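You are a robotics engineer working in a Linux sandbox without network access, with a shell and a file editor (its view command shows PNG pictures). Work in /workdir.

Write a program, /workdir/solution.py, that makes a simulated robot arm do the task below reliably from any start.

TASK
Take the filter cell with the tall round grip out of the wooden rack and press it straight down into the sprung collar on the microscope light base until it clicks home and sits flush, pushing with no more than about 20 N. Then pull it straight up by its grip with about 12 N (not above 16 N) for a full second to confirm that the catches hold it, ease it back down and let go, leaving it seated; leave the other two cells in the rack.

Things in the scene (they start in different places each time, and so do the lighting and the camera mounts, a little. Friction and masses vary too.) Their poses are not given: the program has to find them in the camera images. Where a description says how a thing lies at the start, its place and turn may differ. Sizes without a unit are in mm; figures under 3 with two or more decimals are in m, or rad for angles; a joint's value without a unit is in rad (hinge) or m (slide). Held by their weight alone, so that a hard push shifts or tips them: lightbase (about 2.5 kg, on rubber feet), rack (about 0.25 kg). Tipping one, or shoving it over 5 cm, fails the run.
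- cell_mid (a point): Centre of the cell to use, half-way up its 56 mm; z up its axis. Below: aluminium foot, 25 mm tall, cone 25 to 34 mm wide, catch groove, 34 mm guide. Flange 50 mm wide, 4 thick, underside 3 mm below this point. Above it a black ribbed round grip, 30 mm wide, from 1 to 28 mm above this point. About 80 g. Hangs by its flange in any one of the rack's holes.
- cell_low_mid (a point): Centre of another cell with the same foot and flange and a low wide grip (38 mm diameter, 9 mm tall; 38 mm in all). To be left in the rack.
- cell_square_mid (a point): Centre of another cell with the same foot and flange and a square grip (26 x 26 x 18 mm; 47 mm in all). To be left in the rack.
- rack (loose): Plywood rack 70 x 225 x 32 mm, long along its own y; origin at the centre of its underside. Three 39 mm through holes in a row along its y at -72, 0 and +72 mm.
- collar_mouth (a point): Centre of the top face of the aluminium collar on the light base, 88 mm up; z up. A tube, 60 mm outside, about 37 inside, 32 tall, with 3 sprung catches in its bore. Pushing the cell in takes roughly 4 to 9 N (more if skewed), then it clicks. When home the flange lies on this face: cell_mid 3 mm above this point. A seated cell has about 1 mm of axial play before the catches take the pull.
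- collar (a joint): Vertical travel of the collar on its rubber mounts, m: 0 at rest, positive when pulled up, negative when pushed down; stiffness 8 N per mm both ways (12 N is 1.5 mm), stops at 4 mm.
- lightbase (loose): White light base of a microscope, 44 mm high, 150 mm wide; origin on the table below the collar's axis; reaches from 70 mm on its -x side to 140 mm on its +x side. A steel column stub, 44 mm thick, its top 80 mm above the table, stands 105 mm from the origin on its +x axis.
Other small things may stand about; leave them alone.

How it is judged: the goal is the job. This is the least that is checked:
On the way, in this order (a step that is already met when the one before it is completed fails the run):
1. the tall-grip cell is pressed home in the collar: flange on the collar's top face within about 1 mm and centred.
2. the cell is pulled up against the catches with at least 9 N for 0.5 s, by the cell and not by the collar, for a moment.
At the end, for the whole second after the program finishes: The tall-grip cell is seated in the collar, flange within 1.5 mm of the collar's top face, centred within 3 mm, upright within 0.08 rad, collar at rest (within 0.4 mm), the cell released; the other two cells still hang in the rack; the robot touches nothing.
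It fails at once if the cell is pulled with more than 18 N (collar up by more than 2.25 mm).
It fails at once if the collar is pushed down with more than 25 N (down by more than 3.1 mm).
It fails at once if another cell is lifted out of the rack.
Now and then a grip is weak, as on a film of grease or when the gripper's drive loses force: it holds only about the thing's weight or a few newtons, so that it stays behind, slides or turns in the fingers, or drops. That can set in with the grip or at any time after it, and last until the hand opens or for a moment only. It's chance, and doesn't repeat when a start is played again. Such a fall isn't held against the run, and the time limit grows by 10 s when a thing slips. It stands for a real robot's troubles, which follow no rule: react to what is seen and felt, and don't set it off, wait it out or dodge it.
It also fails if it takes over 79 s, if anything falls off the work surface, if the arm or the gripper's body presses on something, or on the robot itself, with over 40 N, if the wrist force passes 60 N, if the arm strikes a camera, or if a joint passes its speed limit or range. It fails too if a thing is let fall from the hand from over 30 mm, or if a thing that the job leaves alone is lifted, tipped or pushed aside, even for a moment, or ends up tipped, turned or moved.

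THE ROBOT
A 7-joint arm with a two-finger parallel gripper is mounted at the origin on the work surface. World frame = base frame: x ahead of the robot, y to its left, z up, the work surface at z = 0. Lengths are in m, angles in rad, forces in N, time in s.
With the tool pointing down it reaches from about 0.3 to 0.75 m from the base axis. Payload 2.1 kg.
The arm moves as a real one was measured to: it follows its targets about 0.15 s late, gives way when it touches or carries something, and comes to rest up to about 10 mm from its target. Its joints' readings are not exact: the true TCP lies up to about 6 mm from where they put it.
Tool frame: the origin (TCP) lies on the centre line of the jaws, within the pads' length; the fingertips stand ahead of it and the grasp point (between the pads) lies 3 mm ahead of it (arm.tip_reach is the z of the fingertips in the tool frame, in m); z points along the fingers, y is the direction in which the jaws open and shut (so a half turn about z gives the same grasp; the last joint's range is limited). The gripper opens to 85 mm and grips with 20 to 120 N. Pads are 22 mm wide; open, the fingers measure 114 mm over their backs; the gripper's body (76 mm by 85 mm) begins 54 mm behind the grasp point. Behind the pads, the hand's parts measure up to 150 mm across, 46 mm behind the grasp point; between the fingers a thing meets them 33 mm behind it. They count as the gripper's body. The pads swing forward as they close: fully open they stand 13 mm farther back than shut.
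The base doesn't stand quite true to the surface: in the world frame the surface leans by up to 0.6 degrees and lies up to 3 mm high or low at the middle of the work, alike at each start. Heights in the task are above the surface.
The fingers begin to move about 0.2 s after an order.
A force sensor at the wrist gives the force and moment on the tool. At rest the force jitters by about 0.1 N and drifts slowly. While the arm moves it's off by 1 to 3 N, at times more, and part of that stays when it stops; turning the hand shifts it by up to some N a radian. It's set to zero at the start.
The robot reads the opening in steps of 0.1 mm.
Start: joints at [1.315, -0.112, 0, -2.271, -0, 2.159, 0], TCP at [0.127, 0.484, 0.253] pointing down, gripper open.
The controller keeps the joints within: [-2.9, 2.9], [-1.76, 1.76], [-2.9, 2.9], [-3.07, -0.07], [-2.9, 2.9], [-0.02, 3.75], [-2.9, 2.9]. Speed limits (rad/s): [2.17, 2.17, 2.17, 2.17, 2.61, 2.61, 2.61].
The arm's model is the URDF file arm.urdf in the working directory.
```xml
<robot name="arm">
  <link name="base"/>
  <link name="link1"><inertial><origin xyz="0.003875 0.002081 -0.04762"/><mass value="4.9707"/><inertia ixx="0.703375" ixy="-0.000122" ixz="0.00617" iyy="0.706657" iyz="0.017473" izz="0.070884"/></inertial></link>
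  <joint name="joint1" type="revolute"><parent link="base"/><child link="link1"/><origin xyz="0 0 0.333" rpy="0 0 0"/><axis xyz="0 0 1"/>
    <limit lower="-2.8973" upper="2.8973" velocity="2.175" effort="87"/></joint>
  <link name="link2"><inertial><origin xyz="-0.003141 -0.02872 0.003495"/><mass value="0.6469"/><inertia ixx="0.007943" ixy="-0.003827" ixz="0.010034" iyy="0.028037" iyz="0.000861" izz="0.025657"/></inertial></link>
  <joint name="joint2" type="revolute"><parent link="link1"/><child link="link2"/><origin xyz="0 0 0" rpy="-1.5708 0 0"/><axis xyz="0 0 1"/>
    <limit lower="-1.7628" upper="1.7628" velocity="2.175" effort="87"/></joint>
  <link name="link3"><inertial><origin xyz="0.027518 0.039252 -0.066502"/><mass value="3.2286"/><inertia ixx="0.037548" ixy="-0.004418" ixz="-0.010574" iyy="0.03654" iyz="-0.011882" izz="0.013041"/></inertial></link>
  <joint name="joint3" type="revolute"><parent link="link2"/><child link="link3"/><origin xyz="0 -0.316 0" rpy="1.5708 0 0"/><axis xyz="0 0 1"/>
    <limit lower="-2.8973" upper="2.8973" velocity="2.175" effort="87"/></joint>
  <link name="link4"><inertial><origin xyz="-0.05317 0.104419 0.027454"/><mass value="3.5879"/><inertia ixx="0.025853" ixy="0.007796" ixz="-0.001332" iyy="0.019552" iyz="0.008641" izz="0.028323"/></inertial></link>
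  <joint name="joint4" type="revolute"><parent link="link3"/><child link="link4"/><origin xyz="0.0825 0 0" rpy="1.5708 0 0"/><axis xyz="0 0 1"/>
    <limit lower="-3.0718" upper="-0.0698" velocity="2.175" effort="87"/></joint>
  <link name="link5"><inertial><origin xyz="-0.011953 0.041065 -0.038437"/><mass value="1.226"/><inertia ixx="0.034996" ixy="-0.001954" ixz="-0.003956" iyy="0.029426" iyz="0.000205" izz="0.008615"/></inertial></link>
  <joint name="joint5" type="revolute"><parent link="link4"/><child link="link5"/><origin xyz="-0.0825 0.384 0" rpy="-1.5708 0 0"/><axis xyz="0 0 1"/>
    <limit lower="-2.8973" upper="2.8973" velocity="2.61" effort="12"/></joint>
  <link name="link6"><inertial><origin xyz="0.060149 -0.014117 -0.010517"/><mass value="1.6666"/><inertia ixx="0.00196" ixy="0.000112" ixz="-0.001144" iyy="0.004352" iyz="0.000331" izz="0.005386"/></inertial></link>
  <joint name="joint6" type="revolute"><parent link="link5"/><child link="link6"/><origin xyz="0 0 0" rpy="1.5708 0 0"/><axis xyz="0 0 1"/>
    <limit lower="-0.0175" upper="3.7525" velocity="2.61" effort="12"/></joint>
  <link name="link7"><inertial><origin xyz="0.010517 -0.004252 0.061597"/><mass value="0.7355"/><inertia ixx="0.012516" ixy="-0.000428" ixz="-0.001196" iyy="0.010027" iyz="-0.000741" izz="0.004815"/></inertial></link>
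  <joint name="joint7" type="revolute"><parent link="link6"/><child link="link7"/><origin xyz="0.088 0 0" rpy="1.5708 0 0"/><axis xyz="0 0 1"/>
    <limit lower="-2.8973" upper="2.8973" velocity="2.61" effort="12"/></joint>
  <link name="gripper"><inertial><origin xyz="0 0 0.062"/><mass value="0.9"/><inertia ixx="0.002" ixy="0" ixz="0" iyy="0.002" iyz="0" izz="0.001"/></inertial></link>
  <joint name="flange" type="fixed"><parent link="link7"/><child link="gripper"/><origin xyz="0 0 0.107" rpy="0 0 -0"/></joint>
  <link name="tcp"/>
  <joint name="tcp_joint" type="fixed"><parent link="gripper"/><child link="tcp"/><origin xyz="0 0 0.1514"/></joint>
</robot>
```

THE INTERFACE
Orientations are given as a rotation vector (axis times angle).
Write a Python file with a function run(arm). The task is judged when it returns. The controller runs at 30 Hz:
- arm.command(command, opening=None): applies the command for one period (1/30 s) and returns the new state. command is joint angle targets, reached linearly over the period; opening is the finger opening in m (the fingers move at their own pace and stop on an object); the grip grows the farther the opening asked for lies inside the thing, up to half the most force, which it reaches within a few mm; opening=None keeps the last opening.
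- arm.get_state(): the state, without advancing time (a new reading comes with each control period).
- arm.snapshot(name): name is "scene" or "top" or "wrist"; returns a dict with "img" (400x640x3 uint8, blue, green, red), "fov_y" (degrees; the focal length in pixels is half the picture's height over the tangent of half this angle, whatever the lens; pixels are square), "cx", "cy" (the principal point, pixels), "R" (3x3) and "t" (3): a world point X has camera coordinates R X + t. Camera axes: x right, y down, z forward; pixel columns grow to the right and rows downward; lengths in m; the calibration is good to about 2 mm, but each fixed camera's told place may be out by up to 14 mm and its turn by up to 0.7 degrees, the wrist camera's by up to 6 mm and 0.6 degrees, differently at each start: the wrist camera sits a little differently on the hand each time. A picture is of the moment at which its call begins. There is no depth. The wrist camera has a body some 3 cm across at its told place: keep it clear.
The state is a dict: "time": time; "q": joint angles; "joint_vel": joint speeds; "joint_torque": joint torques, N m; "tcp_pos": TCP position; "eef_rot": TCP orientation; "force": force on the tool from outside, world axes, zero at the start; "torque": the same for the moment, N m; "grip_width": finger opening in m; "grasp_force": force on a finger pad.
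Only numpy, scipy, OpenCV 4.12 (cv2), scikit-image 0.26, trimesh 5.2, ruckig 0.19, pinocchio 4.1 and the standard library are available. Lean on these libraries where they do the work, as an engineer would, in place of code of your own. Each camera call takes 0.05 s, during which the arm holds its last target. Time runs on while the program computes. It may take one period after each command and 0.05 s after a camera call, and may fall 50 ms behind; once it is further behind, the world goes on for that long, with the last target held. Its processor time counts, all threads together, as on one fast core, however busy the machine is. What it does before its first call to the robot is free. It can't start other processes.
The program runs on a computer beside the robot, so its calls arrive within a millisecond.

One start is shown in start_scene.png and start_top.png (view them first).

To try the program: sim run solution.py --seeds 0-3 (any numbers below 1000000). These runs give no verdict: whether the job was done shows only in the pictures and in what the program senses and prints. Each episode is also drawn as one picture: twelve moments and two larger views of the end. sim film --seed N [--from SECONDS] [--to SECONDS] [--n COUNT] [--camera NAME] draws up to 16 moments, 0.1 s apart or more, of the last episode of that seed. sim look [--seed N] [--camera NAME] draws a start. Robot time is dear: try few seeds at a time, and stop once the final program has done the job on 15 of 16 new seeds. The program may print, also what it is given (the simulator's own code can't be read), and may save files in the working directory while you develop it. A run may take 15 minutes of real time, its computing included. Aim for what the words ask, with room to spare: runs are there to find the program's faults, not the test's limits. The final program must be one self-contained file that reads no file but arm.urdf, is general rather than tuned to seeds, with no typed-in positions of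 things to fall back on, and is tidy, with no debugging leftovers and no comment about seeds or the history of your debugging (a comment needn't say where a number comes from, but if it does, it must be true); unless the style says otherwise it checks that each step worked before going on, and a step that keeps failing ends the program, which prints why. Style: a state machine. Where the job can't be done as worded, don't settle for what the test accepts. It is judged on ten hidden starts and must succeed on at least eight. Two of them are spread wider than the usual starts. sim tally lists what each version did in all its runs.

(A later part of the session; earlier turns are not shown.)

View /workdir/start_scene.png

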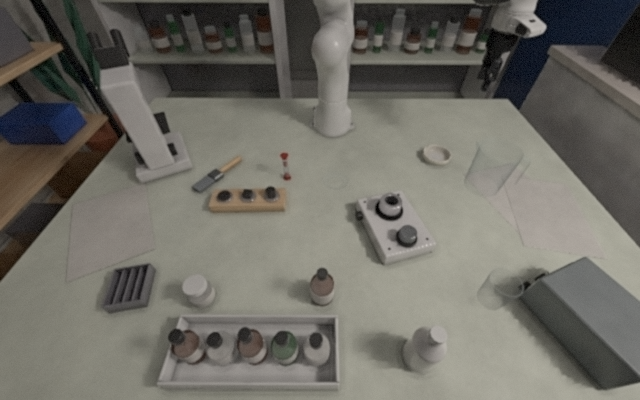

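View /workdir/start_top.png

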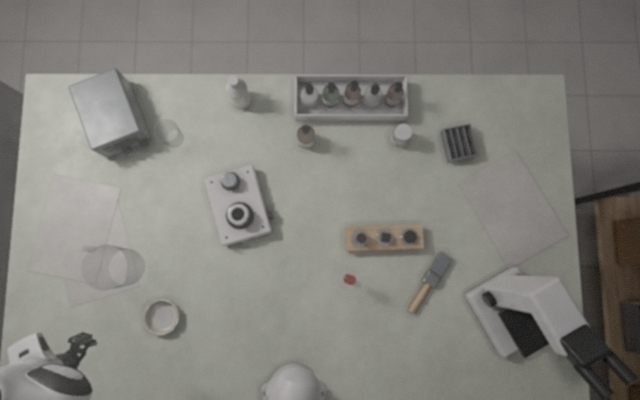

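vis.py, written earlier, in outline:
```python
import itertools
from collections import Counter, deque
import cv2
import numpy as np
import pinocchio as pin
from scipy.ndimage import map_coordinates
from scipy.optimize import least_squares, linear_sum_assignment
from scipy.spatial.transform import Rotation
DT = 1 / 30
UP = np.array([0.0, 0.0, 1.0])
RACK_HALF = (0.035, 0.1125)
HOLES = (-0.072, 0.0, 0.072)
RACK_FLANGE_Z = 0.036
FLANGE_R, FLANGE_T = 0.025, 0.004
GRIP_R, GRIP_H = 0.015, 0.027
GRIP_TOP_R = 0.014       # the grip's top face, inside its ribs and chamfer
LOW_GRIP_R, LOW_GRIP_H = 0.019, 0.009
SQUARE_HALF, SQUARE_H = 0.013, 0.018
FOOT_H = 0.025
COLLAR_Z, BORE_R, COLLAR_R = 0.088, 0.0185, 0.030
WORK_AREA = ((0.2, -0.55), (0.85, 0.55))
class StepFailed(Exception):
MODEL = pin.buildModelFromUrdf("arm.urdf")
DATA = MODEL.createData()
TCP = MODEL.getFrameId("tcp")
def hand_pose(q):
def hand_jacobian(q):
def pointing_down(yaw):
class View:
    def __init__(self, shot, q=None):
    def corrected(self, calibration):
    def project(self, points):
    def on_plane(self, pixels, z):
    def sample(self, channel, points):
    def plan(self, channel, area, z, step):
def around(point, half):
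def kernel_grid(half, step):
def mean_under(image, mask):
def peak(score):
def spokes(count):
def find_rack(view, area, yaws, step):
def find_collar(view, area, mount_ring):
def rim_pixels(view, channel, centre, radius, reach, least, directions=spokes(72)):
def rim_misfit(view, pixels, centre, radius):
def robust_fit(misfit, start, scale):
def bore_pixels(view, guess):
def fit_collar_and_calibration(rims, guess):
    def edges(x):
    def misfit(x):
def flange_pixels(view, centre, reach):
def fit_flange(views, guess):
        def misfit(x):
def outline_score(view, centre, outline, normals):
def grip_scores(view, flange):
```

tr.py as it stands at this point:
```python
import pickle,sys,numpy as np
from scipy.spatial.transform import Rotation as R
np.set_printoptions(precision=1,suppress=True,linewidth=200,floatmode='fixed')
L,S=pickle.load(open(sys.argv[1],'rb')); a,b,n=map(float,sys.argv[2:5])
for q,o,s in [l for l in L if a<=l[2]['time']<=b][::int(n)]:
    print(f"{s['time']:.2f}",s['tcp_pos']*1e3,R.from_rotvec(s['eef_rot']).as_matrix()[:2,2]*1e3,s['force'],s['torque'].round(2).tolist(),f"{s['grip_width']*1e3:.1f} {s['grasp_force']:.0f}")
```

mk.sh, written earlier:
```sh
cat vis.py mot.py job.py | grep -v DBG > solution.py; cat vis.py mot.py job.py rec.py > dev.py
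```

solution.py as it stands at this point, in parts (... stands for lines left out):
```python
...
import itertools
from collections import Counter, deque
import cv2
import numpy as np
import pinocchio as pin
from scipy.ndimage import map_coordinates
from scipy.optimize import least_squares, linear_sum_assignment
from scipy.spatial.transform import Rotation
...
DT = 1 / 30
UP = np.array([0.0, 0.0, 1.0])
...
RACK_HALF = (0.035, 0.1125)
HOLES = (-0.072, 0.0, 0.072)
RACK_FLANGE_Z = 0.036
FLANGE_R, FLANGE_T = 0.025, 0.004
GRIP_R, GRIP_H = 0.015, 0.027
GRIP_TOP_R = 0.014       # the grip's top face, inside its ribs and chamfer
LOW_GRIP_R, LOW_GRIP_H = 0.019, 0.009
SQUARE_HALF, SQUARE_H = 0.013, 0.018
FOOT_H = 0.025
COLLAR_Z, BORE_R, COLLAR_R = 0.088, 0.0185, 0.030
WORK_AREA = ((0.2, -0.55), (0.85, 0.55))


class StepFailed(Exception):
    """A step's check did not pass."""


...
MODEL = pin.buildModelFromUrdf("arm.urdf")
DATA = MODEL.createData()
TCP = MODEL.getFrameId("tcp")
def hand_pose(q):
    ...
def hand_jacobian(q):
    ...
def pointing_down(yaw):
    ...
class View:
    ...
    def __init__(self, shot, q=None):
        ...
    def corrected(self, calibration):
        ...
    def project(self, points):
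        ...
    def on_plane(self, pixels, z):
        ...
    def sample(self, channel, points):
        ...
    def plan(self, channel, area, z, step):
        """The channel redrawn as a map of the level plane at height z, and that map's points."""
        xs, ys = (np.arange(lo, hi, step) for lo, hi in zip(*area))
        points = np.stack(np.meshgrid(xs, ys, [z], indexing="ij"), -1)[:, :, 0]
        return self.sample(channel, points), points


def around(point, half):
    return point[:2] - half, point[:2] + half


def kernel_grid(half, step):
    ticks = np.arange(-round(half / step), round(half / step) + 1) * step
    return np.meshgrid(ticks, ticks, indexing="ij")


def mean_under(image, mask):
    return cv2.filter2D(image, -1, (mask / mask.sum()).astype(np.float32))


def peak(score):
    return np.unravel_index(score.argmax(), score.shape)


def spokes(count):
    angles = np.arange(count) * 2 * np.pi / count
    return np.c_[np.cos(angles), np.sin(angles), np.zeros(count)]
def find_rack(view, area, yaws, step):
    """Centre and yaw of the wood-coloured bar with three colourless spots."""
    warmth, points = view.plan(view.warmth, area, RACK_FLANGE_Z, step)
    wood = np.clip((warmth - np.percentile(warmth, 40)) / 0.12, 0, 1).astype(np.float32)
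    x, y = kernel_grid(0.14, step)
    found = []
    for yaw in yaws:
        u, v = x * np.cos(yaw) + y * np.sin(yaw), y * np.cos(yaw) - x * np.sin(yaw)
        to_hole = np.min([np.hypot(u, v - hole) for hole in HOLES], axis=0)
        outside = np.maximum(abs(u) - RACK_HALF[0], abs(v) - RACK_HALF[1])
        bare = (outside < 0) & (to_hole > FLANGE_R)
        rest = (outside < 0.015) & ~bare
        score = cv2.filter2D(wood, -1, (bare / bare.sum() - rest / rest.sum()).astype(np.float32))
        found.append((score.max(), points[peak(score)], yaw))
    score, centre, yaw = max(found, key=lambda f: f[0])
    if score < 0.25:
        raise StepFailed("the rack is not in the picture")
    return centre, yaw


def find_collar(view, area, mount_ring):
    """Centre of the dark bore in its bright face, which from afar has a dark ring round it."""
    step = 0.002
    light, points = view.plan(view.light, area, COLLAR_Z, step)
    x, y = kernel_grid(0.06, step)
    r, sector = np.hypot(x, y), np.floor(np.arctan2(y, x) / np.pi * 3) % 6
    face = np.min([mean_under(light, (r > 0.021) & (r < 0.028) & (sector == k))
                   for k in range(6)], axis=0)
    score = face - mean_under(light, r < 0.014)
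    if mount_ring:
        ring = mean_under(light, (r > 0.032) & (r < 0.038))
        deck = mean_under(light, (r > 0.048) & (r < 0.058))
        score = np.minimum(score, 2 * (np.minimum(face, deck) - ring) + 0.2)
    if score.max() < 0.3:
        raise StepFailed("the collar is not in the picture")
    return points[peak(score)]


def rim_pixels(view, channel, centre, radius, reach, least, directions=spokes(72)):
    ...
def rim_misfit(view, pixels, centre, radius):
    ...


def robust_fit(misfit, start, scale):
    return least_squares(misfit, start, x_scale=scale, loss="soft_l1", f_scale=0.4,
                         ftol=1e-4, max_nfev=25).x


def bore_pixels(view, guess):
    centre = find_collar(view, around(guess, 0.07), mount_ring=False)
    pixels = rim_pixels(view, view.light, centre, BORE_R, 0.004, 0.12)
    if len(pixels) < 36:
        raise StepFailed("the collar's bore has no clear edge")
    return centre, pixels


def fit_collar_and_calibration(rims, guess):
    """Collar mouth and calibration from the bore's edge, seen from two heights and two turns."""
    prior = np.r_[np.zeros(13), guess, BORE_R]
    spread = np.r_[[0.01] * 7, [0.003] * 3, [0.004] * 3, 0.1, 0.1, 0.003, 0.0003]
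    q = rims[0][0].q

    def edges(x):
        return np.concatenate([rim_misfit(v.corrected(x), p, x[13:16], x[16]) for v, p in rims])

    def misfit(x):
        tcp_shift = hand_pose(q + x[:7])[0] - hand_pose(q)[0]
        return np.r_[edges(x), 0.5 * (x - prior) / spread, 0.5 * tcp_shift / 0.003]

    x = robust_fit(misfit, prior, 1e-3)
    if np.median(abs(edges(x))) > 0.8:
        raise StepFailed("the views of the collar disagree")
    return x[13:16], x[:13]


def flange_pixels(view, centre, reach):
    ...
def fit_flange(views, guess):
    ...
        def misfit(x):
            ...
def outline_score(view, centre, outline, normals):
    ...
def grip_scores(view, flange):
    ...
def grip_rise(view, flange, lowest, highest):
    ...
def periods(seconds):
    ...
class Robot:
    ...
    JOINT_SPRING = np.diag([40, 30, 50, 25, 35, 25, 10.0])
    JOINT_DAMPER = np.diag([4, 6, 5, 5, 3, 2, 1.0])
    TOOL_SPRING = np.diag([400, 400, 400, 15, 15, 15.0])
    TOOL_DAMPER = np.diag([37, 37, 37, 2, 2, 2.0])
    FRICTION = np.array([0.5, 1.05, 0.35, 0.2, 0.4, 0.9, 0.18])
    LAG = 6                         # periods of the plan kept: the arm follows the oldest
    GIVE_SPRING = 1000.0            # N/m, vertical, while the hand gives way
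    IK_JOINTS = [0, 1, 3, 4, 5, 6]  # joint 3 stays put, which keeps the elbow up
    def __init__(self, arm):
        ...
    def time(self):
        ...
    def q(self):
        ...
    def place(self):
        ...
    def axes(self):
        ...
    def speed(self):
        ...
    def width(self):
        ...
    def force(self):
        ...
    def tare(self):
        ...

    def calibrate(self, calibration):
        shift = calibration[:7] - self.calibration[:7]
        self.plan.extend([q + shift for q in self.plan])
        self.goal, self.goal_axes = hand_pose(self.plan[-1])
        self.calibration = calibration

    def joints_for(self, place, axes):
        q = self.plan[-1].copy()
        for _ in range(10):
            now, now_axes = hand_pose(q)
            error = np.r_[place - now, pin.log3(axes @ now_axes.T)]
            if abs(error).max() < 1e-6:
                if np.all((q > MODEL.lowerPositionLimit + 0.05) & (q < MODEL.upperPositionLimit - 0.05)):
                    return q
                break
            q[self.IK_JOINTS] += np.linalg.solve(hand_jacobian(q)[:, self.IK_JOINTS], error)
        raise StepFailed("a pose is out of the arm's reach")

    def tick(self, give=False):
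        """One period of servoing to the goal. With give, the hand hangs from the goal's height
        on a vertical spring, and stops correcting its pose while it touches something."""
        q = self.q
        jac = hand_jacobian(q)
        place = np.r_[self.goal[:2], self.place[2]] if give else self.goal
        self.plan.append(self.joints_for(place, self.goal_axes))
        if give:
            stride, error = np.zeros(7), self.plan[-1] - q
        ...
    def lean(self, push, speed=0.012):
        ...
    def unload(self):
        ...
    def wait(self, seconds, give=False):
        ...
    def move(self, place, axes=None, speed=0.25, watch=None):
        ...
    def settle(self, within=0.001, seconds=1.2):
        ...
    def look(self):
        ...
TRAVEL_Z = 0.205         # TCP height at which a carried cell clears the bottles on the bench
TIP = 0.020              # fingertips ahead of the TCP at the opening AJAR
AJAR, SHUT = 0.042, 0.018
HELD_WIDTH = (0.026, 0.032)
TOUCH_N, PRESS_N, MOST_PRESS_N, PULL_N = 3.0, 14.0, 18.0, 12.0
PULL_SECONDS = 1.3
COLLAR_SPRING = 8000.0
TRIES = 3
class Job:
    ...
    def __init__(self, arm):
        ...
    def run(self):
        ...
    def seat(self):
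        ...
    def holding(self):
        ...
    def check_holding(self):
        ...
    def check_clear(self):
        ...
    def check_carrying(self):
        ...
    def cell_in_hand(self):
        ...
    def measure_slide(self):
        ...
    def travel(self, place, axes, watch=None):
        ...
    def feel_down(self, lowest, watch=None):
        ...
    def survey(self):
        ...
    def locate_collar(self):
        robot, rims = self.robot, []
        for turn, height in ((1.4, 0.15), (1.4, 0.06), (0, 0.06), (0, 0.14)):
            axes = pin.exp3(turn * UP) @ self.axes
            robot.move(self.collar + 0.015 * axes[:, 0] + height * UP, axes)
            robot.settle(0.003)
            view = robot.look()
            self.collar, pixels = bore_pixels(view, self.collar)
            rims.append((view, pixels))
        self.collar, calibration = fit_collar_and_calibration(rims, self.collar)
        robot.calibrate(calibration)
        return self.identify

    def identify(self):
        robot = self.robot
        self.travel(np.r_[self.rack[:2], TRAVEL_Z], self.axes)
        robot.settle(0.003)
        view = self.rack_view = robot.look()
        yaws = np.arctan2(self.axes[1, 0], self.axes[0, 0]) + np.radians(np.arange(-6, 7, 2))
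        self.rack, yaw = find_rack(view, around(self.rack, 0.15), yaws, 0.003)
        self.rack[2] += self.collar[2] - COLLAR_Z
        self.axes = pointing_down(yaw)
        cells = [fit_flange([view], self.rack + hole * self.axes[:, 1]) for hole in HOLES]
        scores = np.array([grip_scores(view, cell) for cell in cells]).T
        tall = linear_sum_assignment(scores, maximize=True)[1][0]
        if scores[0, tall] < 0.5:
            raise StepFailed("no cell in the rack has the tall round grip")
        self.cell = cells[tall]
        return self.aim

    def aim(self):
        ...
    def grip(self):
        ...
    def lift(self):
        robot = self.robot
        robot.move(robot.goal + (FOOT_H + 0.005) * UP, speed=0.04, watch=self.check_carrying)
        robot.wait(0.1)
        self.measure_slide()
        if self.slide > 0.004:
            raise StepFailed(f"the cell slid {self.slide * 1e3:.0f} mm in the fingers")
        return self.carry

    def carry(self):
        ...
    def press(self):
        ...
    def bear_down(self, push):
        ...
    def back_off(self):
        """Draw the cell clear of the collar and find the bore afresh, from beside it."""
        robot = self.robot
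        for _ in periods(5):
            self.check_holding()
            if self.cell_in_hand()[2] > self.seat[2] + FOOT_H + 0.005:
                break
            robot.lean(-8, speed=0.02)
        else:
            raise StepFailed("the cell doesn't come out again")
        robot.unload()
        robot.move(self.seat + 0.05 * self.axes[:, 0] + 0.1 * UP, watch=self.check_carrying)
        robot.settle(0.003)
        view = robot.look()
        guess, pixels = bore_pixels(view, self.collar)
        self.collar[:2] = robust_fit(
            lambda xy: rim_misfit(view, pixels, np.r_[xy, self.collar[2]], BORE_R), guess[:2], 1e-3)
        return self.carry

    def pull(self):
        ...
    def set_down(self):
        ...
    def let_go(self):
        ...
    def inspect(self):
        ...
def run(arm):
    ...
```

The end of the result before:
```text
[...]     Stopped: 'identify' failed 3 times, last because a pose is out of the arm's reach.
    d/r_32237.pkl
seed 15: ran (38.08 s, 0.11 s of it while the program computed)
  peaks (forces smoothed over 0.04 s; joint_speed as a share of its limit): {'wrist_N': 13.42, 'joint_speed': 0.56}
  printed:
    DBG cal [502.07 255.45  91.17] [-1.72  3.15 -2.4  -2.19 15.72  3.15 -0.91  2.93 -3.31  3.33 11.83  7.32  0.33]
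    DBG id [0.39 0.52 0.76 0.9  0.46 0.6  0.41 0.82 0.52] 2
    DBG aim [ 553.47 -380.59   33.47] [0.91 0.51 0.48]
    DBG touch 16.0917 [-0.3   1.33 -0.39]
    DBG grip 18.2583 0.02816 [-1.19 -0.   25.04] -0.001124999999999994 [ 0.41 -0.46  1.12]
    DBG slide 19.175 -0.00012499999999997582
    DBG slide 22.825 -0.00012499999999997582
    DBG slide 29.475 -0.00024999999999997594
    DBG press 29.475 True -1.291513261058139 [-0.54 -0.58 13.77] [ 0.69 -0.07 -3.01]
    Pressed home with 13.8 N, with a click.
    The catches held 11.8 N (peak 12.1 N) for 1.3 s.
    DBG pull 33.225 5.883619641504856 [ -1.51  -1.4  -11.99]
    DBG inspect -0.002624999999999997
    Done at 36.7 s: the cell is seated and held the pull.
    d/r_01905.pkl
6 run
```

```bash
cd /workdir; cat > t7.py <<'E'
from vis import *
import pickle,sys
np.set_printoptions(precision=1,suppress=True,linewidth=200)
L,S=pickle.load(open(sys.argv[1],'rb'))
c=find_collar(View(S[0][1]),WORK_AREA,True); print(c*1e3); I=[]
for n,x,s in S[1:5]:
    v=View(x,s['q']); c,p=bore_pixels(v,c); print(c*1e3,len(p),s['tcp_pos']*1e3,s['joint_vel']*1e3)
    im=cv2.resize((255*(x['img']/255.)**.7).astype(np.uint8),None,fx=1.5,fy=1.5)
    for u in p: cv2.circle(im,tuple((u*1.5).round().astype(int)),1,(0,0,255),-1)
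    I.append(im)
cv2.imwrite('m.png',np.vstack([np.hstack(I[:2]),np.hstack(I[2:])]))
E
python3 t7.py d/r_32237.pkl; python3 tr.py d/r_32237.pkl 7.5 11 6
```

View /workdir/m.png

```text
[532. 230.  88.]
[540. 216.  88.] 65 [525.  245.  237.9] [-3.1 -0.5  1.  -1.6  0.5  1.3 -5.6]
[610. 232.  88.] 39 [533.1 230.7 147.3] [ 0.1  0.8 -0.4 -3.2 -0.1  6.6 -2.4]
[540. 216.  88.] 72 [621.6 241.1 148.8] [-2.5 -2.4  1.1 -0.5  0.5 -2.4 -0.9]
[542. 218.  88.] 72 [552.  225.9 228.9] [-0.9 -2.4  1.7  0.8 -0.1 -0.5  0.6]
7.52 [551.6 225.8 228.8] [0.0 1.2] [-0.2  0.0 -0.4] [-0.02, 0.08, -0.0] 85.4 0
7.72 [553.5 217.6 227.5] [-2.3 -0.8] [ 0.1  1.4 -0.3] [0.11, 0.05, 0.0] 85.4 0
7.92 [557.0 188.9 225.7] [-16.3  16.7] [-0.7  1.0 -1.2] [-0.04, 0.05, -0.01] 85.4 0
8.12 [560.7 146.8 231.6] [-32.2  57.8] [0.8 1.3 0.2] [0.02, 0.03, -0.01] 85.4 0
8.32 [567.0  84.9 230.1] [-51.4 110.0] [ 0.3 -0.6  0.5] [-0.28, -0.01, 0.0] 85.4 0
8.52 [576.4  28.0 234.6] [-63.6 164.6] [ 0.6 -0.4 -0.6] [-0.34, -0.03, 0.0] 85.4 0
8.72 [585.7 -22.4 239.1] [-74.9 207.0] [ 1.2 -1.2  0.0] [-0.49, -0.06, -0.01] 85.4 0
8.92 [592.9 -53.4 239.1] [-85.3 236.6] [ 0.5 -1.7 -0.4] [-0.59, -0.09, -0.0] 85.4 0
9.12 [596.1 -61.8 243.2] [-89.4 245.2] [-0.2  0.1 -0.2] [-0.48, -0.1, -0.01] 85.4 0
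9.32 [595.4 -63.8 242.3] [-92.0 247.0] [-0.4  0.1 -0.2] [-0.49, -0.07, 0.01] 85.4 0
9.52 [595.7 -62.9 242.0] [-92.2 247.8] [-0.2  0.4 -0.3] [-0.46, -0.08, -0.0] 85.4 0
9.72 [596.1 -63.7 242.5] [-90.8 247.6] [-0.3  0.3 -0.1] [-0.48, -0.07, 0.0] 85.4 0
9.97 [596.1 -63.8 242.5] [-90.7 247.8] [-0.3  0.3 -0.1] [-0.47, -0.08, -0.0] 85.4 0
10.17 [601.3 -66.9 244.0] [-84.8 247.4] [-0.5  1.5 -0.5] [-0.42, 0.03, 0.02] 85.4 0
10.37 [626.4 -83.2 248.4] [-72.5 250.4] [-1.5  1.2 -1.3] [-0.43, 0.05, 0.03] 85.4 0
10.57 [ 667.4 -107.6  249.7] [-71.7 261.9] [2.2 0.8 3.8] [-0.48, -0.32, -0.09] 85.4 0
10.77 [ 650.0 -113.9  169.6] [-288.8  330.4] [5.2 1.2 5.2] [-0.62, -0.84, -0.16] 85.4 0
```

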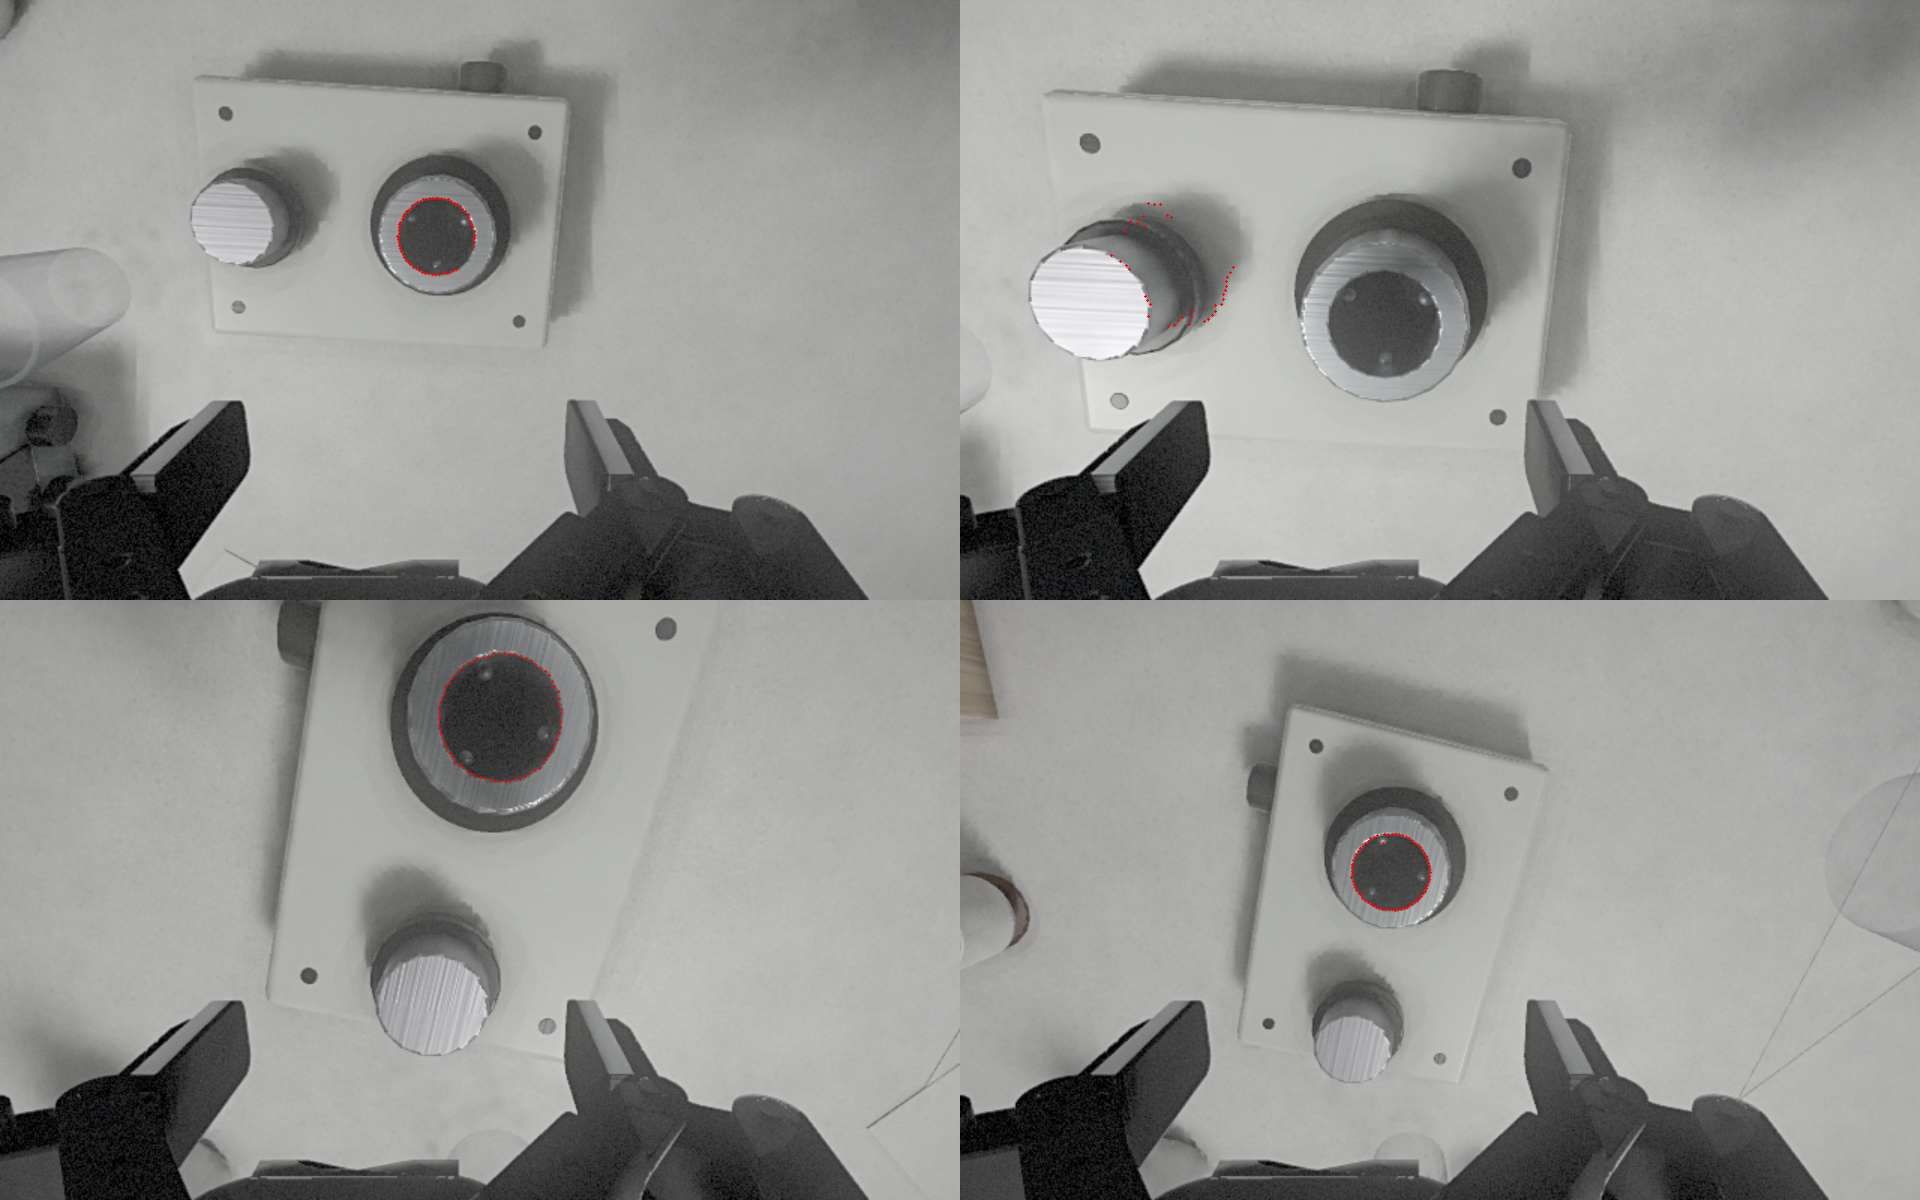

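```bash
cd /workdir; python3 - <<'E'
exec(open('ed.py').read())
v=between(v,'    def plan','def around','''    def plan(self, channel, area, margin, z, step):
        """The channel redrawn as a map of the level plane at height z, reaching a margin
        beyond the area, and the points of the area itself."""
        pad = round(margin / step)
        xs, ys = (lo + step * np.arange(-pad, round((hi - lo) / step) + pad + 1) for lo, hi in zip(*area))
        points = np.stack(np.meshgrid(xs, ys, [z], indexing="ij"), -1)[:, :, 0]
        return self.sample(channel, points), points[pad:-pad, pad:-pad]


''')
v=between(v,'def mean_under','def peak','''def mean_under(image, mask):
    """Mean of the image under the mask, at every place where the mask fits in."""
    return cv2.matchTemplate(image, (mask / mask.sum()).astype(np.float32), cv2.TM_CCORR)


''')
v=rep(v,'view.warmth, area, RACK','view.warmth, area, 0.14, RACK')
v=rep(v,'view.light, area, COLLAR_Z','view.light, area, 0.06, COLLAR_Z')
v=rep(v,'cv2.filter2D(wood, -1, (bare / bare.sum() - rest / rest.sum()).astype(np.float32))','mean_under(wood, bare) - mean_under(wood, rest)')
v=rep(v,'WORK_AREA = ((0.2, -0.55), (0.85, 0.55))','WORK_AREA = ((0.2, -0.55), (0.8, 0.55))')
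v=between(v,'def bore_pixels','def fit_collar_and','''def fit_bore(view, guess):
    """Centre of the bore, taken to be at the guess's height, and the pixels of its edge."""
    centre = np.r_[find_collar(view, around(guess, 0.04), mount_ring=False)[:2], guess[2]]
    for reach in (0.005, 0.003):
        pixels = rim_pixels(view, view.light, centre, BORE_R, reach, 0.1)
        if len(pixels) < 36:
            raise StepFailed("the collar's bore has no clear edge")

        def misfit(x):
            return rim_misfit(view, pixels, np.r_[x[:2], guess[2]], x[2])

        circle = robust_fit(misfit, np.r_[centre[:2], BORE_R], 1e-3)
        centre[:2] = circle[:2]
    if np.median(abs(misfit(circle))) > 0.6 or abs(circle[2] - BORE_R) > 0.002:
        raise StepFailed("what was taken for the bore is not a circle of its size")
    return centre, pixels


''')
v=rep(v,'np.median(abs(edges(x))) > 0.8:','np.median(abs(edges(x))) > 0.6 or np.any(abs(x - prior) > 6 * spread):')
m=between(m,'    def joints_for','    def tick','''    def joints_for(self, place, axes):
        """Joint angles for a pose next to the last one; if there are none, the goal stays put."""
        q = self.plan[-1].copy()
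        for _ in range(10):
            now, now_axes = hand_pose(q)
            error = np.r_[place - now, pin.log3(axes @ now_axes.T)]
            if abs(error).max() < 1e-6:
                break
            q[self.IK_JOINTS] += np.linalg.solve(hand_jacobian(q)[:, self.IK_JOINTS], error)
        room = np.minimum(q - MODEL.lowerPositionLimit, MODEL.upperPositionLimit - q).min()
        if abs(error).max() > 1e-4 or room < 0.05 or abs(q - self.plan[-1]).max() > 0.07:
            self.goal, self.goal_axes = hand_pose(self.plan[-1])
            raise StepFailed("a pose is out of the arm's reach")
        return q

''')
j=rep(j,'self.collar, pixels = bore_pixels','self.collar, pixels = fit_bore')
j=between(j,'        view = robot.look()\n        guess, pixels','        return self.carry','        self.collar = fit_bore(robot.look(), self.collar)[0]\n')
j=rep(j,'around(self.rack, 0.15)','around(self.rack, 0.04)')
j=rep(j,'''        for turn, height in ((1.4, 0.15), (1.4, 0.06), (0, 0.06), (0, 0.14)):''','''        aside = 1.4 if yaw_of(self.axes) - np.arctan2(self.collar[1], self.collar[0]) < 0.8 else -1.4
        for turn, height in ((aside, 0.15), (aside, 0.06), (0, 0.06), (0, 0.14)):''')
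j=rep(j,'np.arctan2(self.axes[1, 0], self.axes[0, 0]) +','yaw_of(self.axes) +')
v=rep(v,'''-1.0]])
''','''-1.0]])


def yaw_of(axes):
    return np.arctan2(axes[1, 0], axes[0, 0])
''')
save()
E
cat > t8.py <<'E'
from vis import *
import pickle,sys,glob
np.set_printoptions(precision=1,suppress=True,linewidth=200)
for f in sorted(glob.glob('d/r_*')):
    L,S=pickle.load(open(f,'rb')); top=View(S[0][1])
    c=find_collar(top,WORK_AREA,True); r,y=find_rack(top,WORK_AREA,np.radians(np.arange(-90,90,6)),.004); R=[];c0=c
    for n,x,s in S[1:5]:
        v=View(x,s['q']); c,p=fit_bore(v,c); R.append((v,p))
    c,cal=fit_collar_and_calibration(R,c); v=View(S[5][1],S[5][2]['q']).corrected(cal)
    r2,y2=find_rack(v,around(r,.04),y+np.radians(np.arange(-6,7,2)),.003)
    print(f,(c-c0)*1e3,[len(p) for v,p in R],cal*1e3,(r2-r)*1e3,round(y2-y,2))
E
python3 t8.py
cat > inj.py <<'E'

_r2=run
def run(arm):
    class B:
        tip_reach=arm.tip_reach; t0=None; over=False; spoof=False
        def fix(s,x):
            if s.spoof: x=dict(x,grip_width=SPOOF(x,s))
            return x
        def get_state(s): return s.fix(arm.get_state())
        def snapshot(s,n): return arm.snapshot(n)
        def command(s,q,o=None):
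            x=arm.get_state()
            if s.t0 is None and x['grasp_force']>50 and TRIG(x,s): s.t0=x['time']; print('INJECT',s.t0,x['tcp_pos'])
            s.spoof=False
            if s.t0 is not None and not s.over:
                if o>.035 or x['time']>s.t0+DUR: s.over=True
                else: o=OPEN; s.spoof=True
            return s.fix(arm.command(q,o))
    _r2(B())
E
sh mk.sh; (cat dev.py inj.py; echo "TRIG=lambda x,s:x['tcp_pos'][2]>.19 and x['tcp_pos'][1]>-.03
DUR=.5;OPEN=.033;SPOOF=lambda x,s:.028") > i1.py; sim run i1.py --seeds 14-17 | grep -v 'DBG \(cal\|id\|aim\|touch\)'
```

```text
d/r_01201.pkl [-6.  -3.   1.7] [70, 72, 69, 71] [-0.8  4.2 -4.3 -3.2 17.8  2.7  0.5 -2.2  1.5  1.8  5.5 -3.9 -0.4] [-10.  -7.   0.] 0.0
d/r_01905.pkl [ 2.2 -6.6  3.2] [72, 71, 72, 71] [-1.4  2.9 -2.9 -1.9 15.9  2.6 -0.6  2.9 -3.5  3.3 11.5  6.7  0.4] [ -1. -10.   0.] -0.03
d/r_04279.pkl [22.9 -0.4  1.5] [71, 71, 69, 70] [ -2.7   4.6  -2.7  -0.5  21.1   3.3   3.9  -1.7   1.5   1.6   9.6 -10.7  -0. ] [17. -7.  0.] -0.07
d/r_18605.pkl [12.9  0.9  0.8] [71, 72, 71, 71] [-1.   2.6 -4.3 -2.5 18.6  2.8  3.5  3.5  1.2  0.8  8.4  0.7  0.8] [  8. -10.   0.] -0.03
d/r_32237.pkl [  5.4 -14.3   2.3] [72, 72, 72, 71] [-1.6  3.4 -2.7  2.6 16.2 -4.   3.3 -2.2  1.6  2.3 -0.1  0.   0.8] [  2. -16.   0.] 0.0
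d/r_42128.pkl [ 8.  -6.9  0.8] [71, 71, 70, 70] [-2.6  1.1 -2.1 -3.6 17.6  4.4  3.6 -0.8 -1.5  0.9  8.2  6.6  1.3] [  5. -10.   0.] 0.0
d/r_53425.pkl [3.9 9.3 2.8] [71, 72, 69, 70] [-2.   5.  -2.8 -2.9 18.7  2.8  1.3  2.4  2.1  2.9  7.3  4.6  1.1] [ 2. 11.  0.] 0.03
d/r_62298.pkl [ 3.7 -8.5  4.1] [70, 72, 64, 69] [-3.1  4.1 -1.1 -1.6 16.5  3.3  1.7  4.5  1.5  5.3  8.3  5.4  1.2] [  5. -16.   0.] 0.07
d/r_63305.pkl [-2.6  0.2  3.6] [70, 71, 71, 70] [-2.6  2.  -2.4 -2.  19.4 -0.6  1.  -0.8  4.3  3.4  8.   9.1  1.4] [-1. -1.  0.] -0.03
d/r_85148.pkl [-10.4 -14.3   2.8] [71, 72, 69, 72] [-2.8  6.1 -2.  -2.3 18.6  1.8 -1.8  0.8  3.6  2.9 -0.7 -3.3 -0.7] [-16. -16.   0.] -0.03
d/r_96675.pkl [ 15.7 -14.4   2.5] [71, 72, 72, 70] [-2.2  0.1 -1.6 -2.9 15.4  4.9  7.  -0.8 -2.4  2.6  7.5  4.3  1.5] [ 14. -22.   0.] -0.03
seed 14: ran (29.5 s, 0.05 s of it while the program computed)
  peaks (forces smoothed over 0.04 s; joint_speed as a share of its limit): {'wrist_N': 4.27, 'joint_speed': 0.58}
  printed:
    DBG grip 17.2333 0.02816 [-0.95 -0.   24.98] -0.002374999999999995 [ 0.33 -0.09 -0.05]
    DBG slide 18.15 2.42861286636753e-17
    INJECT 20.2667 [ 0.63 -0.02  0.2 ]
    21.1 s, carry: the cell has left the fingers
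    24.9 s, aim: a flange in the rack has no clear edge
    26.2 s, identify: a flange in the rack has no clear edge
    26.9 s, identify: a flange in the rack has no clear edge
    27.6 s, identify: a flange in the rack has no clear edge
    Stopped: 'identify' failed 3 times, last because a flange in the rack has no clear edge.
    d/r_32237.pkl
seed 15: ran (31.17 s, 0.05 s of it while the program computed)
  peaks (forces smoothed over 0.04 s; joint_speed as a share of its limit): {'wrist_N': 4.41, 'joint_speed': 0.56}
  printed:
    DBG grip 18.1 0.02816 [-1.06 -0.   25.01] -0.001124999999999994 [ 0.38 -0.03  1.08]
    DBG slide 19.0167 -0.00012499999999997582
    INJECT 21.5667 [ 0.53 -0.03  0.21]
    22.4 s, carry: the cell has left the fingers
    26.7 s, aim: a flange in the rack has no clear edge
    28.0 s, identify: a flange in the rack has no clear edge
    28.7 s, identify: a flange in the rack has no clear edge
    29.3 s, identify: a flange in the rack has no clear edge
    Stopped: 'identify' failed 3 times, last because a flange in the rack has no clear edge.
    d/r_01905.pkl
seed 16: ran (30.32 s, 0.07 s of it while the program computed)
  peaks (forces smoothed over 0.04 s; joint_speed as a share of its limit): {'wrist_N': 4.05, 'joint_speed': 0.56}
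  printed:
    DBG grip 17.6833 0.02816 [-0.96 -0.   24.38] -0.0018749999999999947 [0.37 0.06 0.44]
    DBG slide 18.6 -0.00012499999999997582
    INJECT 20.8833 [ 0.49 -0.03  0.21]
    21.7 s, carry: the cell has left the fingers
    25.6 s, aim: a flange in the rack has no clear edge
    27.0 s, identify: a flange in the rack has no clear edge
    27.8 s, identify: a flange in the rack has no clear edge
    28.5 s, identify: a flange in the rack has no clear edge
    Stopped: 'identify' failed 3 times, last because a flange in the rack has no clear edge.
    d/r_43555.pkl
seed 17: ran (31.05 s, 0.07 s of it while the program computed)
  peaks (forces smoothed over 0.04 s; joint_speed as a share of its limit): {'wrist_N': 5.19, 'joint_speed': 0.57}
  printed:
    DBG grip 18.5167 0.02827 [-0.31 -0.   23.24] 0.0006250000000000075 [-0.7   0.55  5.25]
    DBG slide 19.4333 -0.00012499999999997582
    INJECT 21.5167 [ 0.46 -0.02  0.21]
    22.4 s, carry: the cell has left the fingers
    26.0 s, aim: a flange in the rack has no clear edge
    27.8 s, identify: no cell in the rack has the tall round grip
    28.6 s, identify: a flange in the rack has no clear edge
    29.2 s, identify: a flange in the rack has no clear edge
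    Stopped: 'identify' failed 3 times, last because a flange in the rack has no clear edge.
    d/r_56614.pkl
seed 14 drawn, picture: /workdir/pics/film_22_14.png
seed 15 drawn, picture: /workdir/pics/film_22_15.png
seed 16 drawn, picture: /workdir/pics/film_22_16.png
seed 17 drawn, picture: /workdir/pics/film_22_17.png
4 run
```

```bash
cd /workdir; python3 - <<'E'
import pickle,cv2,numpy as np
I=[]
for f in ('32237','01905','43555','56614'):
    L,S=pickle.load(open(f'd/r_{f}.pkl','rb')); I.append((255*(S[-1][1]['img']/255.)**.7).astype(np.uint8))
cv2.imwrite('m.png',np.vstack([np.hstack(I[:2]),np.hstack(I[2:])]))
print(cv2.imread('pics/film_22_14.png').shape)
E
for s in 14 15 16 17; do sim film --seed $s --from 21 --to 25 --n 2 --camera top; done
```

View /workdir/m.png

View /workdir/pics/film_22_15.png

```text
(1125, 1200, 3)
picture: /workdir/pics/part_0_14.png
picture: /workdir/pics/part_1_15.png
picture: /workdir/pics/part_2_16.png
picture: /workdir/pics/part_3_17.png
```

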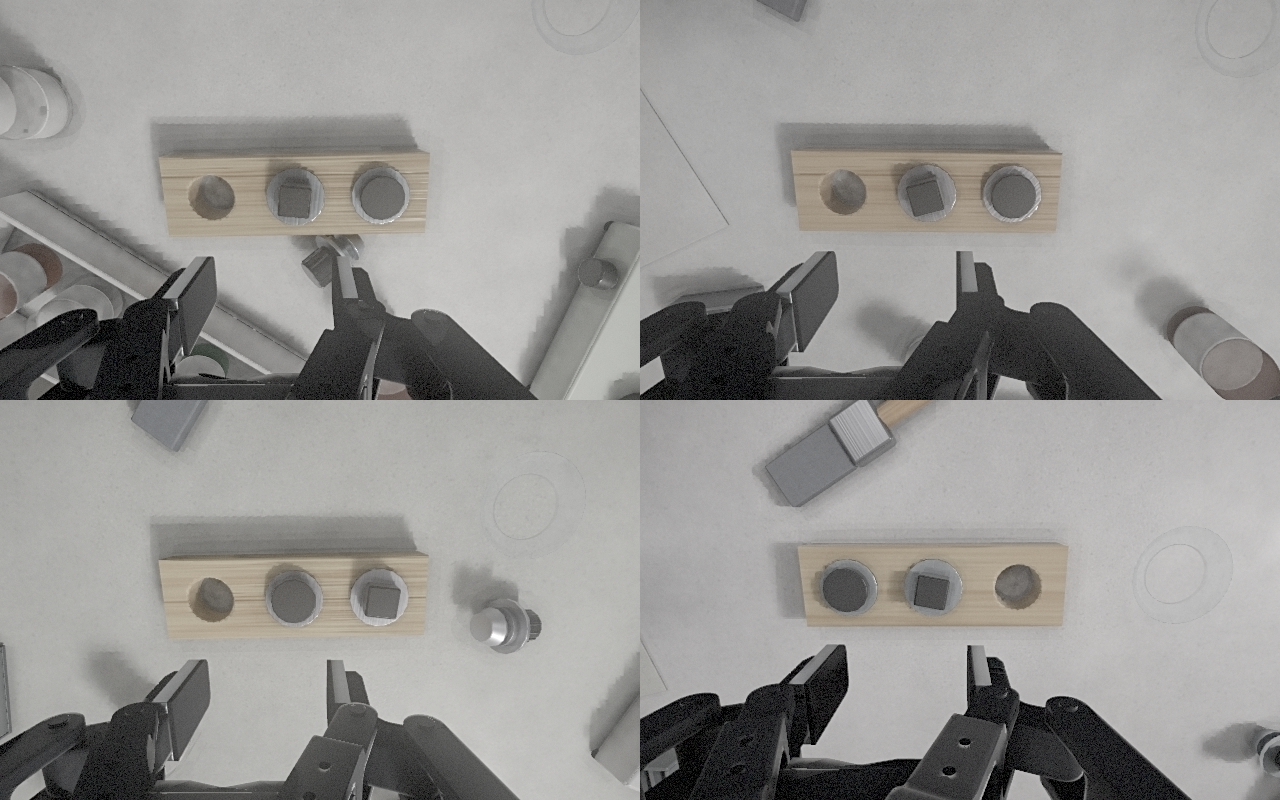

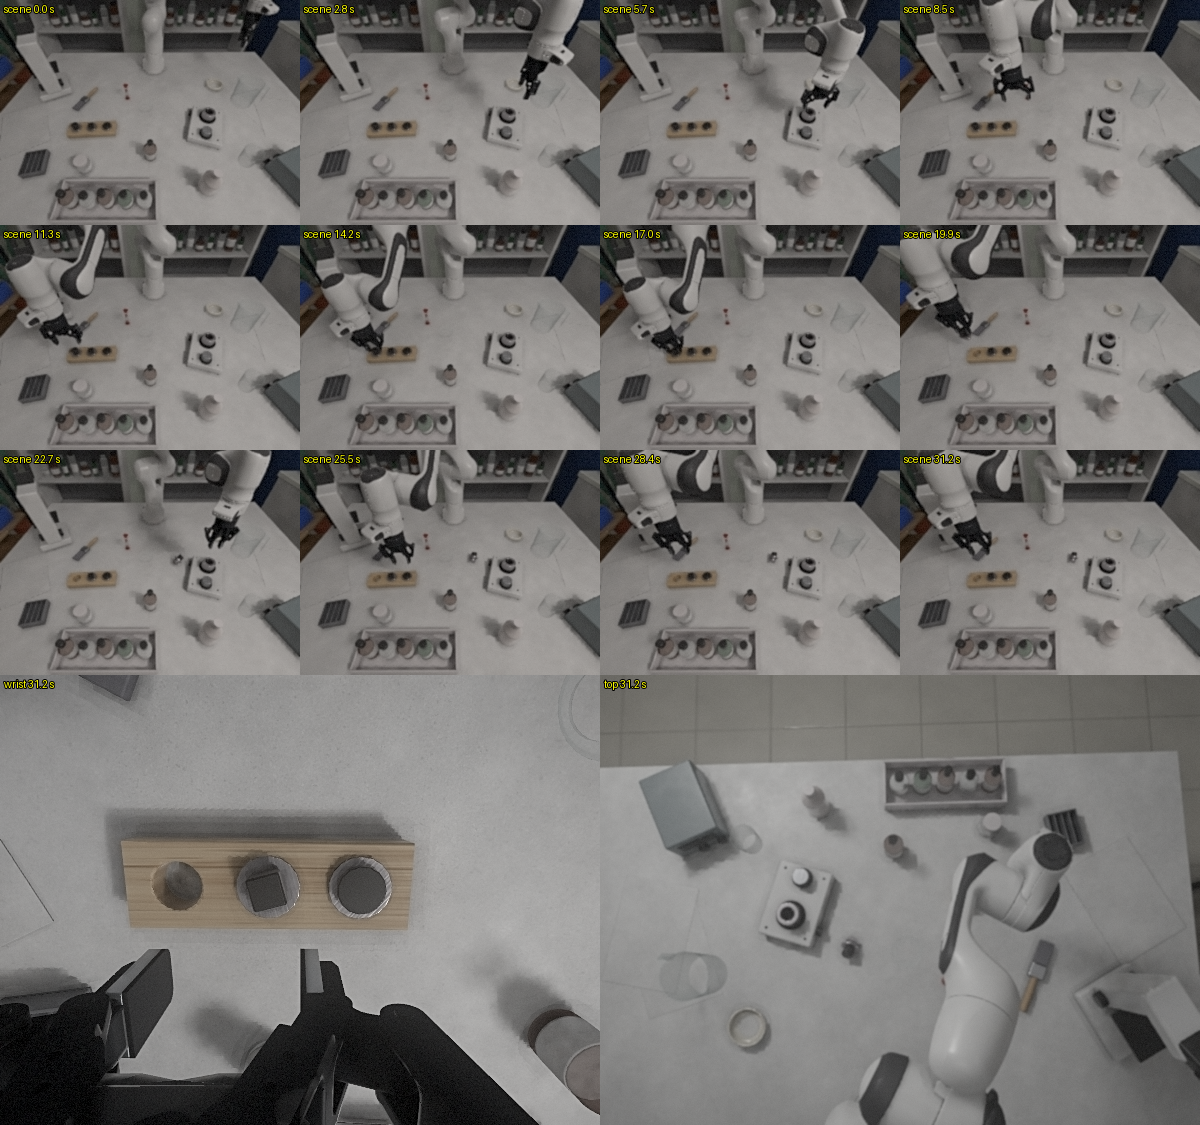

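```bash
cd /workdir; 
(cat dev.py inj.py; echo "TRIG=lambda x,s:x['tcp_pos'][2]>.0 and x['joint_vel'][1]<-.02
DUR=99;OPEN=.0312;SPOOF=lambda x,s:.0285 if x['tcp_pos'][2]<.082 else .018") > i2.py
(cat dev.py inj.py; echo "TRIG=lambda x,s:x['tcp_pos'][2]>.1 and x['force'][2]<-8
DUR=.25;OPEN=.0305;SPOOF=lambda x,s:.0285") > i3.py
(cat dev.py inj.py; echo "TRIG=lambda x,s:.1<x['tcp_pos'][2]<.15 and x['force'][2]>2.5 and x['tcp_pos'][1]>0
DUR=99;OPEN=.0305;SPOOF=lambda x,s:.0285") > i4.py
for k in 2 3 4; do sim run i$k.py --seeds 1$((k+4)) | grep -v 'DBG \(cal\|id\|aim\)'; done
```

```text
seed 16: ran (45.88 s, 0.05 s of it while the program computed)
  peaks (forces smoothed over 0.04 s; joint_speed as a share of its limit): {'wrist_N': 13.53, 'joint_speed': 0.56}
  printed:
    DBG touch 15.4333 [-0.51  1.35 -0.37]
    DBG grip 17.6 0.02816 [-1.11 -0.   24.52] -0.0018749999999999947 [0.31 0.07 0.19]
    INJECT 17.8833 [ 0.54 -0.29  0.06]
    18.2 s, lift: the cell has left the fingers
    DBG touch 23.9 [-1.11  0.25 -0.1 ]
    DBG grip 26.0667 0.02816 [-0.64 -0.   24.65] -0.0017499999999999946 [ 0.22 -0.35  0.53]
    DBG slide 26.9833 2.42861286636753e-17
    DBG slide 30.2333 0.0001250000000000244
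    DBG slide 36.9167 0.0002500000000000245
    DBG press 36.9167 True -1.2426637016411073 [-0.79 -0.31 13.64] [ 0.56 -0.55 -2.95]
    Pressed home with 13.6 N, with a click.
    The catches held 11.8 N (peak 12.0 N) for 1.3 s.
    DBG pull 40.5333 5.666253556898704 [ -1.18  -0.43 -12.05]
    DBG inspect -0.0004999999999999952
    Done at 44.5 s: the cell is seated and held the pull.
    d/r_43555.pkl
seed 16 drawn, picture: /workdir/pics/film_23_16.png
1 run
seed 17: ran (50.31 s, 0.06 s of it while the program computed)
  peaks (forces smoothed over 0.04 s; joint_speed as a share of its limit): {'wrist_N': 13.99, 'joint_speed': 0.57}
  printed:
    DBG touch 16.3083 [-0.04  0.1   0.49]
    DBG grip 18.475 0.02827 [-0.23 -0.   23.2 ] 0.0008750000000000077 [-0.66  0.72  5.07]
    DBG slide 19.3917 -0.00012499999999997582
    DBG slide 22.475 2.42861286636753e-17
    DBG slide 29.325 2.42861286636753e-17
    DBG press 29.325 True -3.301735343342377 [-0.67  0.58 13.76] [ 0.54 -0.5  -5.02]
    Pressed home with 13.8 N, with a click.
    INJECT 31.3083 [0.54 0.25 0.12]
    31.6 s, pull: the grip or the catches gave way at 9 N
    DBG inspect -0.0017499999999999964
    DBG touch 37.825 [ 0.02 -0.51 -1.79]
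    DBG grip 39.9917 0.02827 [-0.41 -0.   24.17] 0.002125000000000009 [-0.14  0.23  0.95]
    DBG slide 41.575 0.0001250000000000244
    DBG press 41.575 False -3.886360645523055 [ 1.42  1.06 13.71] [-0.59 -0.73 -5.6 ]
    Pressed home with 13.7 N, without a click.
    The catches held 11.7 N (peak 12.0 N) for 1.3 s.
    DBG pull 45.0917 5.844118968102274 [  0.03   0.13 -11.98]
    DBG inspect -0.002499999999999997
    Done at 49.0 s: the cell is seated and held the pull.
    d/r_56614.pkl
seed 17 drawn, picture: /workdir/pics/film_24_17.png
1 run
seed 18: ran (49.46 s, 0.07 s of it while the program computed)
  peaks (forces smoothed over 0.04 s; joint_speed as a share of its limit): {'wrist_N': 14.14, 'joint_speed': 0.56}
  printed:
    DBG touch 15.4917 [-0.68  1.09  0.57]
    DBG grip 17.6583 0.02816 [-1.19 -0.   24.89] -0.000999999999999994 [0.42 0.16 0.13]
    DBG slide 18.575 0.0002500000000000245
    DBG slide 21.8917 0.0001250000000000244
    INJECT 26.475 [0.5  0.29 0.13]
    DBG slide 28.875 0.0047500000000000285
    DBG press 28.875 True -0.9103744769652239 [-1.29 -0.4  13.71] [-0.39 -0.49 -2.62]
    Pressed home with 13.7 N, with a click.
    30.5 s, pull: the grip or the catches gave way at 0 N
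    DBG inspect -0.002249999999999997
    DBG touch 36.675 [ 0.13 -0.77  0.04]
    DBG grip 38.8417 0.02827 [-0.75 -0.   23.94] 0.0005000000000000074 [-0.32 -0.13  0.6 ]
    DBG slide 40.5917 0.0002500000000000245
    DBG press 40.5917 False -2.5147426728352085 [ 2.23  1.27 13.86] [-0.87 -0.91 -4.25]
    Pressed home with 13.9 N, without a click.
    The catches held 11.8 N (peak 12.1 N) for 1.3 s.
    DBG pull 44.075 5.837890485117569 [  0.83   0.65 -12.01]
    DBG inspect -0.0017499999999999964
    Done at 48.1 s: the cell is seated and held the pull.
    d/r_80959.pkl
seed 18 drawn, picture: /workdir/pics/film_25_18.png
1 run
```

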